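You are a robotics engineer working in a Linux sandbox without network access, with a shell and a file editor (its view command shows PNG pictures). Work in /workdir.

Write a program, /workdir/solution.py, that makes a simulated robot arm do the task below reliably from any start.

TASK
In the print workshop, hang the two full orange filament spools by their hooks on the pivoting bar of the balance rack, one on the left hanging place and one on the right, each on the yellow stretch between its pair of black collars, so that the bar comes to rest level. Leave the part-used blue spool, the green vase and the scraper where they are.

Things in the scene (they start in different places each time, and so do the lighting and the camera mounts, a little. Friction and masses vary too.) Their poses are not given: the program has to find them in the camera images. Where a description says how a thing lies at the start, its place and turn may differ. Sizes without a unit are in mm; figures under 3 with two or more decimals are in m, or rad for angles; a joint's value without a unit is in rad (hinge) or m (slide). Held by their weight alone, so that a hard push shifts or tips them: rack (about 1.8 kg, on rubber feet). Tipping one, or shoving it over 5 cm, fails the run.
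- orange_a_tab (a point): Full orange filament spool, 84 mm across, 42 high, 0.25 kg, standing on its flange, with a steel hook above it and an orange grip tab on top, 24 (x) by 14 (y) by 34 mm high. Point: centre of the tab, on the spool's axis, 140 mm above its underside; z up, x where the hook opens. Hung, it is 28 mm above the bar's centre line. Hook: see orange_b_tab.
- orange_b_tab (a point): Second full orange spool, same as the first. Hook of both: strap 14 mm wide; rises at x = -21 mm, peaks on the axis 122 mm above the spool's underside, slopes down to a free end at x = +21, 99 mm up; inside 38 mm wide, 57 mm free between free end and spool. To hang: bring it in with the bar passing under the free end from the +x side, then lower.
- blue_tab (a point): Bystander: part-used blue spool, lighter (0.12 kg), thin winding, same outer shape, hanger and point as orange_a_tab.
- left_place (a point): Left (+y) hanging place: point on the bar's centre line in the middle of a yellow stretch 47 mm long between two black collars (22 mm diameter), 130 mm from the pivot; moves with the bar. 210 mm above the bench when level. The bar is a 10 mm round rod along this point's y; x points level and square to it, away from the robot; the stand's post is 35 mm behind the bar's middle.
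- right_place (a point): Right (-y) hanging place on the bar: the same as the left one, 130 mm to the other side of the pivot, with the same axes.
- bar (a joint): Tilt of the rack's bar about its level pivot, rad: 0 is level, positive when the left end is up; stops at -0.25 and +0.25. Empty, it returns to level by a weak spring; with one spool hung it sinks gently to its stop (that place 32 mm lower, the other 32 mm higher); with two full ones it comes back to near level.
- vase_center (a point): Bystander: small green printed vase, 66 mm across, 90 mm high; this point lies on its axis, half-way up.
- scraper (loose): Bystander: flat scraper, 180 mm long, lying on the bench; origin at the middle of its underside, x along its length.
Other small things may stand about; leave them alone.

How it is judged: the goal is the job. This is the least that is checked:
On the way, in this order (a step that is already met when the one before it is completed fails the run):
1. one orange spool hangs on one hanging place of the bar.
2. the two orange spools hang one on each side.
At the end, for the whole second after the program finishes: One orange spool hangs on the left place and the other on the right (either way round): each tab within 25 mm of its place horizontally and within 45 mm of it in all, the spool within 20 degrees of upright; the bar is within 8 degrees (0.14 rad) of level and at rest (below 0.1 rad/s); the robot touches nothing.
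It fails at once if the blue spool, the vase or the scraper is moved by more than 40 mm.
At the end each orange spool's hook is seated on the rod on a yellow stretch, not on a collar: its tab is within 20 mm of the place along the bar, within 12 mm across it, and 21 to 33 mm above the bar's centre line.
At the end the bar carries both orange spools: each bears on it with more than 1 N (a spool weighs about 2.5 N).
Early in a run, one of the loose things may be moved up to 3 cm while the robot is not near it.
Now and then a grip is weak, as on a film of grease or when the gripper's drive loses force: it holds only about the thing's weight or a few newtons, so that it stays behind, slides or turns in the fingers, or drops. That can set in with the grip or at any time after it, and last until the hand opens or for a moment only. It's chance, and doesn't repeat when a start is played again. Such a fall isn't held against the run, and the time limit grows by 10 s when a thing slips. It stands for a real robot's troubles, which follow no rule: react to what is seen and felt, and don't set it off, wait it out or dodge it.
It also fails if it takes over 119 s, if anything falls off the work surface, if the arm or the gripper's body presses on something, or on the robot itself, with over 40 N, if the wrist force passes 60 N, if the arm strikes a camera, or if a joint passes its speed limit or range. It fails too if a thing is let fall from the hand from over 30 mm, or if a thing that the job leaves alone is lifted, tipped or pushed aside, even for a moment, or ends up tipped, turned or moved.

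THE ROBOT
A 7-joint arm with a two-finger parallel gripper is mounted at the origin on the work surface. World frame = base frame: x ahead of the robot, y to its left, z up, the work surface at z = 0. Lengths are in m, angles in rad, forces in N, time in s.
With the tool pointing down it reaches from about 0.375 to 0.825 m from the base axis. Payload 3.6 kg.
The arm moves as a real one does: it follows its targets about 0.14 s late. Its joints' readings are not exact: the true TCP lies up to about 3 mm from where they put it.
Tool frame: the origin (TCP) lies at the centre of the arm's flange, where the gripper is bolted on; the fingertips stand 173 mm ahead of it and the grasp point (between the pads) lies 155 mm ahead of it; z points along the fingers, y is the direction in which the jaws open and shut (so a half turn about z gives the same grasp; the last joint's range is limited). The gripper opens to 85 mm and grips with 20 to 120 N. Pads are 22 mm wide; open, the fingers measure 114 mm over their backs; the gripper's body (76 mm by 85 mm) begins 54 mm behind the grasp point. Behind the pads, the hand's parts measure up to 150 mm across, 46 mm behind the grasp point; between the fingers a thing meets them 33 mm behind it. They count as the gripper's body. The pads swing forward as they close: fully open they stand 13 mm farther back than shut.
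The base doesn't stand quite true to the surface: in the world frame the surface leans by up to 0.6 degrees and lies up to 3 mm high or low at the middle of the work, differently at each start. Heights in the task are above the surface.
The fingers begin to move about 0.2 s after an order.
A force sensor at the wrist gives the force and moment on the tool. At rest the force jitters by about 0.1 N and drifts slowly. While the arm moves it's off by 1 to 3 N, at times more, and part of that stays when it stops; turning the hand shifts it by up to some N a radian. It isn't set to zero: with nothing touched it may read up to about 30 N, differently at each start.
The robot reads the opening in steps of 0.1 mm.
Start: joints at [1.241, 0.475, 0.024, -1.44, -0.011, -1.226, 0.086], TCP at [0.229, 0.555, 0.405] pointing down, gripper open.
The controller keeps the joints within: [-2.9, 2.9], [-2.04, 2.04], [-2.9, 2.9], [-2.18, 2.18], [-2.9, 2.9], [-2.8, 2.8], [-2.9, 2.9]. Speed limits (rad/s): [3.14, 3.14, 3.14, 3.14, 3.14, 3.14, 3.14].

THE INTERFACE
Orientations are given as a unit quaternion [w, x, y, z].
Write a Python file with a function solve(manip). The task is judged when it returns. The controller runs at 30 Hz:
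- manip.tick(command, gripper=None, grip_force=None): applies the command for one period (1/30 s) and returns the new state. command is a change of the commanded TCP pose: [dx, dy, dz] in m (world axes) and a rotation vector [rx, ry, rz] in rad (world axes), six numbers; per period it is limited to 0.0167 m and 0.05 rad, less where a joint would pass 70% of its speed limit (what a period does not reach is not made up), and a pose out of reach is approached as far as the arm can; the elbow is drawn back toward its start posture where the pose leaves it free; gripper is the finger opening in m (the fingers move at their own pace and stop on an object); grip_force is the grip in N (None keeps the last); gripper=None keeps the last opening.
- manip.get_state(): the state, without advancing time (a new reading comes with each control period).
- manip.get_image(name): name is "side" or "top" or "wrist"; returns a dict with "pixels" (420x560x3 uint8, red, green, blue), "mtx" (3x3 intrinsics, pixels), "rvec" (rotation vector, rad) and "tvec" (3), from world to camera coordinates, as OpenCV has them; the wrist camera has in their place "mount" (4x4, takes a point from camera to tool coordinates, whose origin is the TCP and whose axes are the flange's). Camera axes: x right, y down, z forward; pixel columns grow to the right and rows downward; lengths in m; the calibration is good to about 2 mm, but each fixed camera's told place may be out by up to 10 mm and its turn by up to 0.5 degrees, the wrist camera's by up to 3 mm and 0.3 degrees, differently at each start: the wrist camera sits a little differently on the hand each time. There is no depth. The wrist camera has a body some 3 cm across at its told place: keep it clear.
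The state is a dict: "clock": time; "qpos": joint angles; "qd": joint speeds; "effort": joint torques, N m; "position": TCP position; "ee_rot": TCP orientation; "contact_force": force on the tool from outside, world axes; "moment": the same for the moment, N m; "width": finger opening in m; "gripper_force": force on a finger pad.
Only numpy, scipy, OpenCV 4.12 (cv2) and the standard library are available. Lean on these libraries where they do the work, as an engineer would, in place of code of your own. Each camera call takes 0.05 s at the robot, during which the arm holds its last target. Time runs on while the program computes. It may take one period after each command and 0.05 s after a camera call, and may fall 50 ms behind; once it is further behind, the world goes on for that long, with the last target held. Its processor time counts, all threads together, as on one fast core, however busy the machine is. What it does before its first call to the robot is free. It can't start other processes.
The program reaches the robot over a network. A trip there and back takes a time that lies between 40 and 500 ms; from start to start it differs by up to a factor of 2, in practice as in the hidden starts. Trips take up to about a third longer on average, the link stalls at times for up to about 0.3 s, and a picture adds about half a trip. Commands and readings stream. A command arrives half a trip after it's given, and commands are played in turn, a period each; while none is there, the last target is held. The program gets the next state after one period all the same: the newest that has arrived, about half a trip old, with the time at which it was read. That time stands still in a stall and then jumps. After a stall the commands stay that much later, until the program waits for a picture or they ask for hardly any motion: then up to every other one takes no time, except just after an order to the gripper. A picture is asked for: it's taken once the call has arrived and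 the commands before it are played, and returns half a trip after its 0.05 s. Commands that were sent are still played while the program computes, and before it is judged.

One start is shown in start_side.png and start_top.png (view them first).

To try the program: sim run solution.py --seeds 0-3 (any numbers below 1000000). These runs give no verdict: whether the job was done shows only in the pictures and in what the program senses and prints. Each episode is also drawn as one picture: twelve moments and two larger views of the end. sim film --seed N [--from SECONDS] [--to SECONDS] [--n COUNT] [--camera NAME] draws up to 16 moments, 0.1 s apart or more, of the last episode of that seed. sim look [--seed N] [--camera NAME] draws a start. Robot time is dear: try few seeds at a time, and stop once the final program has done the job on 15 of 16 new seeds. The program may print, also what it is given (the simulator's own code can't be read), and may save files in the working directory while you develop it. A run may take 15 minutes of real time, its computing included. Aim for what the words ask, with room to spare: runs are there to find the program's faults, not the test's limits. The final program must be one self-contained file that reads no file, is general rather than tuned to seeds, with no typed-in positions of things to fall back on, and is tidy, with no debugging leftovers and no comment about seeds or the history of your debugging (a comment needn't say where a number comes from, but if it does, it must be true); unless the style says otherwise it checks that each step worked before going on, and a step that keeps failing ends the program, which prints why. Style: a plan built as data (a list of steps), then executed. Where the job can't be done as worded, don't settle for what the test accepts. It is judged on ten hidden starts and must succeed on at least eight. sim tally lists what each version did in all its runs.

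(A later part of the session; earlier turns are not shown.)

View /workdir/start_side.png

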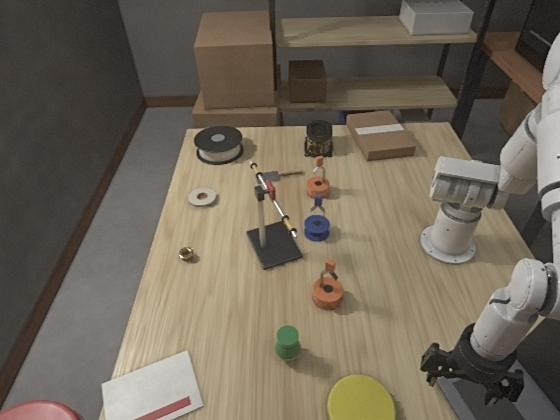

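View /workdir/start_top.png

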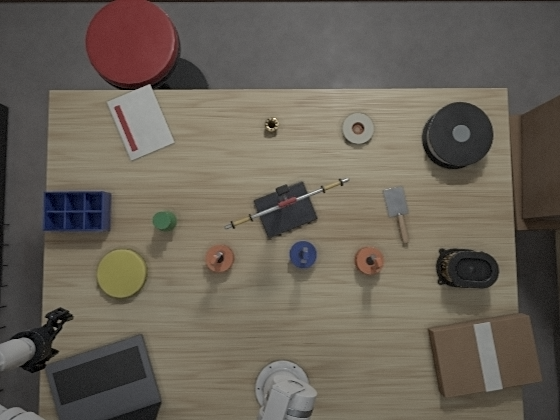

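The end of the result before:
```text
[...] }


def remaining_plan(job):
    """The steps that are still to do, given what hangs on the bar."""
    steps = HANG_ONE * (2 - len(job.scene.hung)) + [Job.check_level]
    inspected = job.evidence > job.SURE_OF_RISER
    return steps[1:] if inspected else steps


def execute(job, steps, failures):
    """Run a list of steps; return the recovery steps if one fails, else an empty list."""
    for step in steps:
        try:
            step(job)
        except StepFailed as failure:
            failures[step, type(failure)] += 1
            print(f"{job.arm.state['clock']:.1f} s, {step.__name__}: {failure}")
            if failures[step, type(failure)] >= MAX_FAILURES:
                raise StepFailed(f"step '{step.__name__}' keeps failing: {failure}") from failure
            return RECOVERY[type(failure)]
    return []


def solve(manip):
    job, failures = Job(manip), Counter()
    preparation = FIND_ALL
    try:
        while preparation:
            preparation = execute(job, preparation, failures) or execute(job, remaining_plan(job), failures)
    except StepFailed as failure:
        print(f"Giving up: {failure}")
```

```bash
cd /workdir && cat -n solution.py | sed -n 1,480p
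```

```bash
cd /workdir && cat -n solution.py | sed -n 481,950p
```

```bash
cd /workdir && cat -n solution.py | sed -n 951,1500p; cat dev/ed.py
```

```text
     1	"""Hang the two orange spools on the balance rack, one on each side.
     2	
     3	Things are found by fitting their drawn outlines to colour maps of the camera
     4	pictures. The job is a list of steps (see the end of the file); each step checks
     5	its own result, and a failed step hands over to a list of recovery steps.
     6	
     7	Poses: a spool's is [x, y, z, yaw, roll, pitch] of its tab, the rack's is
     8	[x, y, z, yaw, tilt] of the middle of its bar when level, and the hand's is
     9	[x, y, z, yaw, lean] of its grasp point (lean is about the jaw axis, 0 is down).
    10	"""
    11	from collections import Counter, namedtuple
    12	from itertools import combinations, product
    13	from operator import itemgetter
    14	
    15	import cv2
    16	import numpy as np
    17	from scipy.optimize import approx_fprime, least_squares
    18	from scipy.sparse.csgraph import dijkstra
    19	from scipy.spatial.distance import cdist
    20	from scipy.spatial.transform import Rotation
    21	
    22	cv2.setNumThreads(1)
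    23	
    24	# Spool, in the frame of its tab.
    25	TAB_HEIGHT = 0.140
    26	TAB_HALF = np.array([0.012, 0.007, 0.017])
    27	SPOOL_RADIUS = 0.042
    28	FLANGE_Z = -0.098
    29	BODY_Z = -0.119
    30	HOOK_X, HOOK_PEAK_Z, HOOK_END_Z = 0.0215, -0.018, -0.041
    31	HUNG_HEIGHT = 0.028          # tab above the bar when the hook is seated
    32	THREAD_RISE = 0.036          # how much higher it is while the bar passes under the free end
    33	VASE_RADIUS, VASE_HEIGHT = 0.033, 0.090
    34	
    35	# Rack.
    36	BAR_HEIGHT = 0.210
    37	BAR_HALF = 0.178
    38	BAR_STOP = 0.25
    39	PIVOT_RISE = 0.020           # the pivot above the bar's centre line
    40	PLACE_Y = 0.130
    41	STRETCH_HALF = 0.0235
    42	SIDES = {1: "left", -1: "right"}
    43	
    44	# Arm and hand.
    45	RATE = 30
    46	GRASP_Z = 0.155              # grasp point ahead of the flange
    47	CAMERA_X = 0.084             # wrist camera beside the hand's axis
    48	WRIST_BEHIND = 0.298         # wrist centre behind the grasp point
    49	SHOULDER = np.array([0.0, 0.0, 0.248])
    50	UPPER_ARM, FOREARM = 0.489, 0.396
    51	REACH = (0.43, 0.865)        # shoulder to wrist centre
    52	MAX_TWIST = 2.6              # of the last joint
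    53	OPENING = 0.064
    54	GRIP_FORCE = 50.0
    55	RIGHTING_FORCE = 100.0       # holds a spool sideways by its tab
    56	GRIP_ABOVE_TAB = 0.004
    57	
    58	# Motion.
    59	SAFE_HEIGHT = 0.31           # a grasp point this high passes over everything
    60	CLEAR_HEIGHT = 0.325         # a spool whose tab is this high passes over the other spools
    61	SWING_HEIGHT = 0.42          # and this high over the rack as well
    62	FIRST_LIFT = 0.022
    63	SLIDE_LIFT = 0.008           # for moving a spool a short way, perhaps from under the bar
    64	RELEASE_TILT = 0.22          # the first spool is let go just short of the bar's stop,
    65	SLIDE_ALLOWANCE = 0.003      # a little uphill, as it tends to slide down the tilted rod,
    66	HANGING_LEAN = 0.28          # and leaning by this share of the tilt, as it will hang
    67	FAST, CARRY, GENTLE, SLOW = 0.45, 0.28, 0.12, 0.05
    68	TURN_SPEED = 1.35
    69	MAX_FAILURES = 4
    70	
    71	UP = np.array([0.0, 0.0, 1.0])
    72	
    73	
    74	class StepFailed(Exception):
    75	    """A step's check did not pass."""
    76	
    77	
    78	class SpoolLost(StepFailed):
    79	    """The spool is not where it was thought to be."""
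    80	
    81	
    82	class BadGrip(StepFailed):
    83	    """The spool is not held firmly, or not as it was gripped."""
    84	
    85	
    86	class Toppled(StepFailed):
    87	    """The spool lies on its side."""
    88	
    89	
    90	class TabBlocked(StepFailed):
    91	    """The tab of the lying spool is out of reach, or too close to something."""
    92	
    93	
    94	class Stuck(StepFailed):
    95	    """The standing spool's tab cannot be reached from any side."""
    96	
    97	
    98	class NoRoom(StepFailed):
    99	    """The spool stands too close to something for the grip that hanging needs."""
   100	
   101	
   102	def require(condition, reason, failure=StepFailed):
   103	    if not condition:
   104	        raise failure(reason)
   105	
   106	
   107	# ---------------------------------------------------------------- geometry
   108	
   109	def frame(rotation, origin):
   110	    matrix = np.eye(4)
   111	    matrix[:3, :3] = rotation.as_matrix()
   112	    matrix[:3, 3] = origin
   113	    return matrix
   114	
   115	
   116	def transform(matrix, points):
   117	    return np.asarray(points) @ matrix[:3, :3].T + matrix[:3, 3]
   118	
   119	
   120	def heading(yaw):
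   121	    return np.array([np.cos(yaw), np.sin(yaw), 0.0])
   122	
   123	
   124	def bearing(point):
   125	    return np.arctan2(point[1], point[0])
   126	
   127	
   128	def wrap(angle):
   129	    return (angle + np.pi) % (2 * np.pi) - np.pi
   130	
   131	
   132	def ramp(value, zero, one):
   133	    return np.clip((value - zero) / (one - zero), 0, 1)
   134	
   135	
   136	def shifted(pose, offset):
   137	    return np.r_[pose[:3] + offset, pose[3:]]
   138	
   139	
   140	def at_level(pose, height):
   141	    return np.r_[pose[:2], height, pose[3:]]
   142	
   143	
   144	def spool_frame(pose):
   145	    return frame(Rotation.from_euler("ZXY", pose[3:]), pose[:3])
   146	
   147	
   148	def spool_pose(matrix):
   149	    return np.r_[matrix[:3, 3], Rotation.from_matrix(matrix[:3, :3]).as_euler("ZXY")]
   150	
   151	
   152	def standing_at(xy):
   153	    return np.array([xy[0], xy[1], TAB_HEIGHT, 0.0, 0.0, 0.0])
   154	
   155	
   156	def lying_at(body, direction):
   157	    """A spool on its side, with its body at a point and its tab along a bearing from there."""
   158	    return np.r_[body - BODY_Z * heading(direction), direction, 0.0, np.pi / 2]
   159	
   160	
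   161	def body_of(spool):
   162	    return transform(spool_frame(spool), BODY_Z * UP)
   163	
   164	
   165	def seat_of(spool):
   166	    """Where the bar's centre lies in a seated hook."""
   167	    return transform(spool_frame(spool), -HUNG_HEIGHT * UP)
   168	
   169	
   170	def bar_frame(rack):
   171	    rotation = Rotation.from_euler("ZX", rack[3:])
   172	    return frame(rotation, rack[:3] + PIVOT_RISE * (UP - rotation.apply(UP)))
   173	
   174	
   175	def stand_frame(rack):
   176	    return frame(Rotation.from_euler("z", rack[3]), rack[:3])
   177	
   178	
   179	def on_bar(rack, along, tilt):
   180	    return transform(bar_frame(np.r_[rack[:4], tilt]), [0, along, 0])
   181	
   182	
   183	def hand_rotation(pose):
   184	    return Rotation.from_euler("ZXY", [pose[3], np.pi, pose[4]])
   185	
   186	
   187	def flange_frame(pose):
   188	    rotation = hand_rotation(pose)
   189	    return frame(rotation, pose[:3] - rotation.apply(GRASP_Z * UP))
   190	
   191	
   192	def moved_with(spool, hand_before, hand_after):
   193	    """Where a held spool gets to when the hand moves."""
   194	    return spool_pose(flange_frame(hand_after) @ np.linalg.inv(flange_frame(hand_before)) @ spool_frame(spool))
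   195	
   196	
   197	def backed_off(pose, distance):
   198	    """The hand drawn back along its own axis."""
   199	    return shifted(pose, -hand_rotation(pose).apply(distance * UP))
   200	
   201	
   202	def at_safe_height(pose):
   203	    """The hand high enough to pass over everything; a leaning hand has parts below its fingers."""
   204	    return at_level(pose, SAFE_HEIGHT + 0.06 * abs(pose[4]))
   205	
   206	
   207	def hand_pose(point, yaw, lean=0.0):
   208	    """A hand pose whose yaw is unwrapped the way the last joint has to turn."""
   209	    return np.r_[point, bearing(point) + wrap(yaw - bearing(point)), lean]
   210	
   211	
   212	def reachable(pose):
   213	    """Whether the arm, elbow up, gets there within its wrist joints' ranges and off their singularity."""
   214	    wrist = backed_off(pose, WRIST_BEHIND)[:3] - SHOULDER
   215	    span = np.linalg.norm(wrist)
   216	    if not REACH[0] < span < REACH[1]:
   217	        return False
   218	    slope = np.arccos(wrist[2] / span) + np.arccos((FOREARM**2 + span**2 - UPPER_ARM**2) / (2 * FOREARM * span))
   219	    forearm = Rotation.from_euler("ZY", [bearing(wrist), slope])
   220	    roll, bend, twist = (forearm.inv() * hand_rotation(pose) * Rotation.from_euler("z", np.pi)).as_euler("ZYZ")
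   221	    return abs(roll) < 2.0 and bend > 0.2 and abs(twist) < MAX_TWIST
   222	
   223	
   224	def box(half, centre=(0, 0, 0)):
   225	    return np.array(list(product((-1, 1), repeat=3))) * half + centre
   226	
   227	
   228	def circle(radius, count):
   229	    return np.array([radius * heading(angle) for angle in np.arange(count) * 2 * np.pi / count])
   230	
   231	
   232	def cylinder(radius, start, end, axis=2):
   233	    """Rim points of a cylinder along a coordinate axis."""
   234	    rim = circle(radius, 32)[:, :2]
   235	    return np.vstack([np.insert(rim, axis, level, axis=1) for level in (start, end)])
   236	
   237	
   238	def strap(start, end):
   239	    """Corners of a piece of the hook between two (x, z) points."""
   240	    return np.vstack([box([0.001, 0.0065, 0.0005], [x, 0, z]) for x, z in (start, end)])
   241	
   242	
   243	def finger_boxes(width):
   244	    """(half sizes, centre) of boxes around the pads, knuckles and linkage, in the flange's frame."""
   245	    boxes = [([0.020, 0.020, 0.021], [0, 0, 0.081])]
   246	    for side in (-1, 1):
   247	        linkage = (0.048 + 0.13 * width) / 2
   248	        boxes.append(([0.020, linkage, 0.029], [0, side * (0.016 + linkage), 0.089]))
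   249	        boxes.append(([0.012, 0.008, 0.020], [0, side * (width / 2 + 0.008), 0.153]))
   250	        boxes.append(([0.018, 0.014, 0.011], [0, side * (width / 2 + 0.019), 0.127]))
   251	    return boxes
   252	
   253	
   254	HAND_BOXES = [([0.039, 0.043, 0.051], [0, 0, 0.050]),      # gripper's body
   255	              ([0.034, 0.020, 0.024], [0.070, 0, 0.026]),  # camera and its bracket
   256	              ([0.045, 0.045, 0.040], [0, 0, -0.040]),     # the arm's last link
   257	              ([0.100, 0.100, 0.060], [0, 0, -0.140])]     # its wrist
   258	
   259	
   260	# ------------------------------------------------------------------ vision
   261	# A shape is a list of (points of a convex part, shade), drawn in that order.
   262	# Parts are drawn a little undersize, as their blurred edges look in the maps.
   263	
   264	RISER = strap((-HOOK_X, FLANGE_Z), (-HOOK_X, HOOK_END_Z))
   265	HUB = (cylinder(0.013, FLANGE_Z, FLANGE_Z), 0.0)
   266	HEAD_SHAPE = [(strap((-HOOK_X, HOOK_END_Z), (0, HOOK_PEAK_Z)), 0.0),
   267	              (strap((HOOK_X, HOOK_END_Z), (0, HOOK_PEAK_Z)), 0.0),
   268	              (box(TAB_HALF - 0.0004), 1.0)]
   269	SPOOL_SHAPE = [(cylinder(SPOOL_RADIUS - 0.0003, -TAB_HEIGHT, FLANGE_Z), 1.0), HUB,
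   270	               (RISER, 0.85),    # the steel mirrors the flange
   271	               *HEAD_SHAPE]
   272	LYING_SHAPE = [SPOOL_SHAPE[0], (cylinder(0.010, -TAB_HALF[2], TAB_HALF[2]), 1.0)]    # however it has rolled
   273	VASE_SHAPE = [(cylinder(VASE_RADIUS - 0.007, -VASE_HEIGHT / 2, VASE_HEIGHT / 2), 1.0)]
   274	STRETCHES = [(cylinder(0.0053, y - STRETCH_HALF, y + STRETCH_HALF, axis=1), 1.0)
   275	             for y in (-PLACE_Y, PLACE_Y)]
   276	COLLARS = [(cylinder(0.011, y + end * STRETCH_HALF, y + end * (STRETCH_HALF + 0.005), axis=1), 0.0)
   277	           for y in (-PLACE_Y, PLACE_Y) for end in (-1, 1)]
   278	ROD = [(cylinder(0.006, -BAR_HALF, BAR_HALF, axis=1), 0.0), (box([0.007, 0.028, 0.026], [0, 0, 0.014]), 0.0)]
   279	
   280	
   281	def placed(shape, matrix):
   282	    return [(transform(matrix, points), shade) for points, shade in shape]
   283	
   284	
   285	def draw_spool(pose, view):
   286	    return placed(SPOOL_SHAPE, spool_frame(pose))
   287	
   288	
   289	def draw_lying_spool(pose, view):
   290	    return placed(LYING_SHAPE, spool_frame(pose))
   291	
   292	
   293	def draw_vase(pose, view):
   294	    return [(points + pose, shade) for points, shade in VASE_SHAPE]
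   295	
   296	
   297	def draw_bar(rack, view):
   298	    """The yellow stretches, each between its far and its near collar."""
   299	    parts = placed(STRETCHES + COLLARS, bar_frame(rack))
   300	    return sorted(parts, key=lambda part: -np.linalg.norm(part[0].mean(0) - view.eye))
   301	
   302	
   303	# `probe` is a small change of each pose entry that shows in a picture.
   304	Model = namedtuple("Model", "colour draw probe")
   305	ORANGE_SPOOL = Model("orange", draw_spool, np.array([0.001, 0.001, 0.002, 0.06, 0.015, 0.015]))
   306	BLUE_SPOOL = ORANGE_SPOOL._replace(colour="blue")
   307	LYING_SPOOL = Model("orange", draw_lying_spool, np.array([0.001, 0.001, 0.002, 0.012, 0.06, 0.012]))
   308	VASE = Model("green", draw_vase, np.array([0.001, 0.001, 0.002]))
   309	BAR = Model("yellow", draw_bar, np.array([0.001, 0.001, 0.002, 0.008, 0.015]))
   310	LYING_SPREAD = [0.02, 0.02, 0, 0.3, 0, 0]
   311	Fit = namedtuple("Fit", "pose match score")
   312	
   313	
   314	class View:
   315	    """A picture as soft colour maps, with its camera's place."""
   316	
   317	    SUPERSAMPLE = 3
   318	
   319	    def __init__(self, image, camera_to_world, blind=()):
   320	        self.intrinsics = np.asarray(image["mtx"])
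   321	        self.to_world = camera_to_world
   322	        self.to_camera = np.linalg.inv(camera_to_world)
   323	        self.eye = camera_to_world[:3, 3]
   324	        self.blind = list(blind)
   325	        self.log_colour = np.log(image["pixels"].astype(np.float32) + 12)
   326	        self.size = np.array(self.log_colour.shape[1::-1])
   327	        red, green, blue = cv2.split(self.log_colour)
   328	        # Hues are taken relative to the bench, the commonest pale, warm surface in view.
   329	        redness, warmth = red - green, green - blue
   330	        bench = (redness + warmth > 0.12) & (redness < 0.28) & (green > np.log(70))
   331	        redness -= np.median(redness[bench])
   332	        warmth -= np.median(warmth[bench])
   333	        light = green - np.median(green[bench])    # colour bleeds into dark neighbours
   334	        self.maps = {
   335	            "orange": ramp(redness, 0.06, 0.18) * ramp(warmth, -0.10, -0.04),
   336	            "red": ramp(redness - warmth, 0.20, 0.35) * ramp(redness, 0.05, 0.15),
   337	            "yellow": ramp(warmth - redness, 0.035, 0.14) * ramp(redness, -0.25, -0.15) * ramp(light, -0.9, -0.5),
   338	            "blue": ramp(warmth, -0.32, -0.46),
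   339	            "green": ramp(redness, -0.18, -0.30) * ramp(warmth, -0.15, -0.05),
   340	        }
   341	        self.bare = (np.hypot(1.7 * redness, warmth) < 0.07) & (light > -0.6)
   342	
   343	    def project(self, points):
   344	        local = transform(self.to_camera, points) @ self.intrinsics.T
   345	        return local[..., :2] / np.maximum(local[..., 2:], 0.02)
   346	
   347	    def shows(self, point, border):
   348	        pixel = self.project(point)
   349	        return bool(np.all((pixel > border) & (pixel < self.size - border)))
   350	
   351	    def at_height(self, pixel, height):
   352	        ray = self.to_world[:3, :3] @ np.linalg.solve(self.intrinsics, [*pixel, 1.0])
   353	        return self.eye + ray * (height - self.eye[2]) / ray[2]
   354	
   355	    def pixels_per_metre(self, point):
   356	        return self.intrinsics[0, 0] / transform(self.to_camera, point)[2]
   357	
   358	    def window(self, shape, margin):
   359	        """Pixel corners (low, high) of the picture's part around a shape."""
   360	        pixels = self.project(np.vstack([points for points, _ in shape]))
   361	        low = np.clip(pixels.min(0) - margin, 0, self.size - 2).astype(int)
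   362	        return low, np.clip(pixels.max(0) + margin, low + 2, self.size).astype(int)
   363	
   364	    def render(self, shape, window):
   365	        low, high = window
   366	        canvas = np.zeros(self.SUPERSAMPLE * (high - low)[::-1], np.uint8)
   367	        for points, shade in shape:
   368	            pixels = (self.project(points) - low + 0.5) * self.SUPERSAMPLE - 0.5
   369	            outline = cv2.convexHull(np.round(pixels * 16).astype(np.int32))
   370	            cv2.fillConvexPoly(canvas, outline, round(255 * shade), cv2.LINE_8, 4)
   371	        small = cv2.resize(canvas, tuple(high - low), interpolation=cv2.INTER_AREA)
   372	        return small.astype(np.float32) / 255
   373	
   374	    def unhidden(self, window, hiders):
   375	        """1 where neither the fingers nor the given parts are in the way."""
   376	        cover = self.render([(points, 1.0) for points, _ in [*self.blind, *hiders]], window)
   377	        return 1 - cv2.dilate(cover, np.ones((5, 5), np.uint8))
   378	
   379	
   380	def crop(picture, window):
   381	    (left, top), (right, bottom) = window
   382	    return picture[top:bottom, left:right]
   383	
   384	
   385	def fit(view, model, start, spread, hiders=(), blurs=(4.0, 1.2)):
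   386	    """Pose near `start` whose drawing best matches the model's colour in the view.
   387	
   388	    `spread` is the expected error of each pose entry (0 holds it fixed). The
   389	    result's `match` is the share of the drawn colour that the picture shows; its
   390	    `score`, for comparing guesses, counts those pixels less the ones not shown.
   391	    """
   392	    spread = np.asarray(spread, float)
   393	    free = spread > 0
   394	    window = view.window(model.draw(start, view), 18)
   395	    weight = view.unhidden(window, hiders)
   396	    seen = crop(view.maps[model.colour], window) * weight
   397	
   398	    def pose_of(steps):
   399	        pose = np.array(start, float)
   400	        pose[free] += steps * model.probe[free]
   401	        return pose
   402	
   403	    def drawn(steps):
   404	        return view.render(model.draw(pose_of(steps), view), window) * weight
   405	
   406	    def residuals(steps, blur):
   407	        errors = cv2.GaussianBlur(drawn(steps) - seen, (0, 0), blur)[::2, ::2]
   408	        return np.r_[errors.ravel(), steps * model.probe[free] / spread[free]]
   409	
   410	    def jacobian(steps, blur):
   411	        return approx_fprime(steps - 0.3, residuals, 1.0, blur)
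   412	
   413	    steps = np.zeros(free.sum())
   414	    for blur in blurs:
   415	        steps = least_squares(residuals, steps, jacobian, args=(blur,), x_scale=10.0, ftol=5e-4, max_nfev=9).x
   416	    drawing = drawn(steps)
   417	    shown = np.minimum(drawing, seen).sum()
   418	    return Fit(pose_of(steps), shown / max(drawing.sum(), 100), 2 * shown - drawing.sum())
   419	
   420	
   421	def search(view, model, guess, reach, centre=None):
   422	    """Shift `guess` sideways, by up to about `reach`, to where the view shows its colour."""
   423	    shape = model.draw(guess, view)
   424	    centre = shape[0][0].mean(0) if centre is None else centre
   425	    margin = int(reach * view.pixels_per_metre(centre))
   426	    low, high = window = view.window(shape, 6)
   427	    template = view.render(shape, window) - 0.3
   428	    area = crop(np.pad(view.maps[model.colour], margin), (low, high + 2 * margin))
   429	    scores = cv2.matchTemplate(area, template, cv2.TM_CCORR)
   430	    shift = np.array(cv2.minMaxLoc(scores)[3]) - margin
   431	    return shifted(guess, view.at_height(view.project(centre) + shift, centre[2]) - centre)
   432	
   433	
   434	def find_discs(view, colour, radius, height, count):
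   435	    """Places within the arm's reach where the top view best shows a disc of a colour."""
   436	    pixels = radius * view.intrinsics[0, 0] / (view.eye[2] - height)
   437	    extent = int(1.4 * pixels)
   438	    distance = np.hypot(*np.mgrid[-extent:extent + 1, -extent:extent + 1])
   439	    disc, ring = distance < pixels, (distance > 1.15 * pixels) & (distance < extent)
   440	    scores = cv2.filter2D(view.maps[colour], -1, disc / disc.sum() - ring / ring.sum())
   441	    found = []
   442	    while len(found) < count:
   443	        _, best, _, pixel = cv2.minMaxLoc(scores)
   444	        if best < 0.3:
   445	            break
   446	        cv2.circle(scores, pixel, int(1.6 * pixels), 0, -1)
   447	        point = view.at_height(pixel, height)
   448	        if point[0] > 0.15 and 0.25 < np.hypot(*point[:2]) < 0.9:
   449	            found.append(point)
   450	    return found
   451	
   452	
   453	def find_rack(view):
   454	    """The level bar in the top view: a red hub with two dark collars to either side."""
   455	    _, _, stats, centres = cv2.connectedComponentsWithStats((view.maps["red"] > 0.5).astype(np.uint8))
   456	    areas = stats[:, cv2.CC_STAT_AREA]
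   457	    dark = cv2.morphologyEx(view.log_colour[..., 1], cv2.MORPH_BLACKHAT, np.ones((7, 7), np.uint8))
   458	    dark = cv2.blur(cv2.dilate(dark, np.ones((3, 3), np.uint8)), (3, 3))
   459	    collars = [points.mean(0)[1] for points, _ in COLLARS]
   460	    yaws = np.radians(np.arange(-80, 81))
   461	    offsets = np.array([np.outer(collars, heading(yaw + np.pi / 2)) for yaw in yaws])
   462	    best_score, best = 0.25, None
   463	    for centre in centres[(areas > 10) & (areas < 500)]:
   464	        hub = view.at_height(centre, BAR_HEIGHT)
   465	        darkness = cv2.remap(dark, view.project(hub + offsets).astype(np.float32), None, cv2.INTER_LINEAR)
   466	        scores = np.sort(darkness, axis=1)[:, :2].mean(1)
   467	        if scores.max() > best_score:
   468	            best_score, best = scores.max(), np.r_[hub, yaws[scores.argmax()], 0.0]
   469	    return best
   470	
   471	
   472	def half_turned(spool):
   473	    return spool_pose(spool_frame(spool) @ np.diag([-1.0, -1.0, 1.0, 1.0]))
   474	
   475	
   476	def gradient(picture):
   477	    smooth = cv2.GaussianBlur(picture, (0, 0), 0.8)
   478	    return np.stack([cv2.Sobel(smooth, -1, *order, scale=1 / 8) for order in ((1, 0), (0, 1))], axis=-1)
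   479	
   480
```

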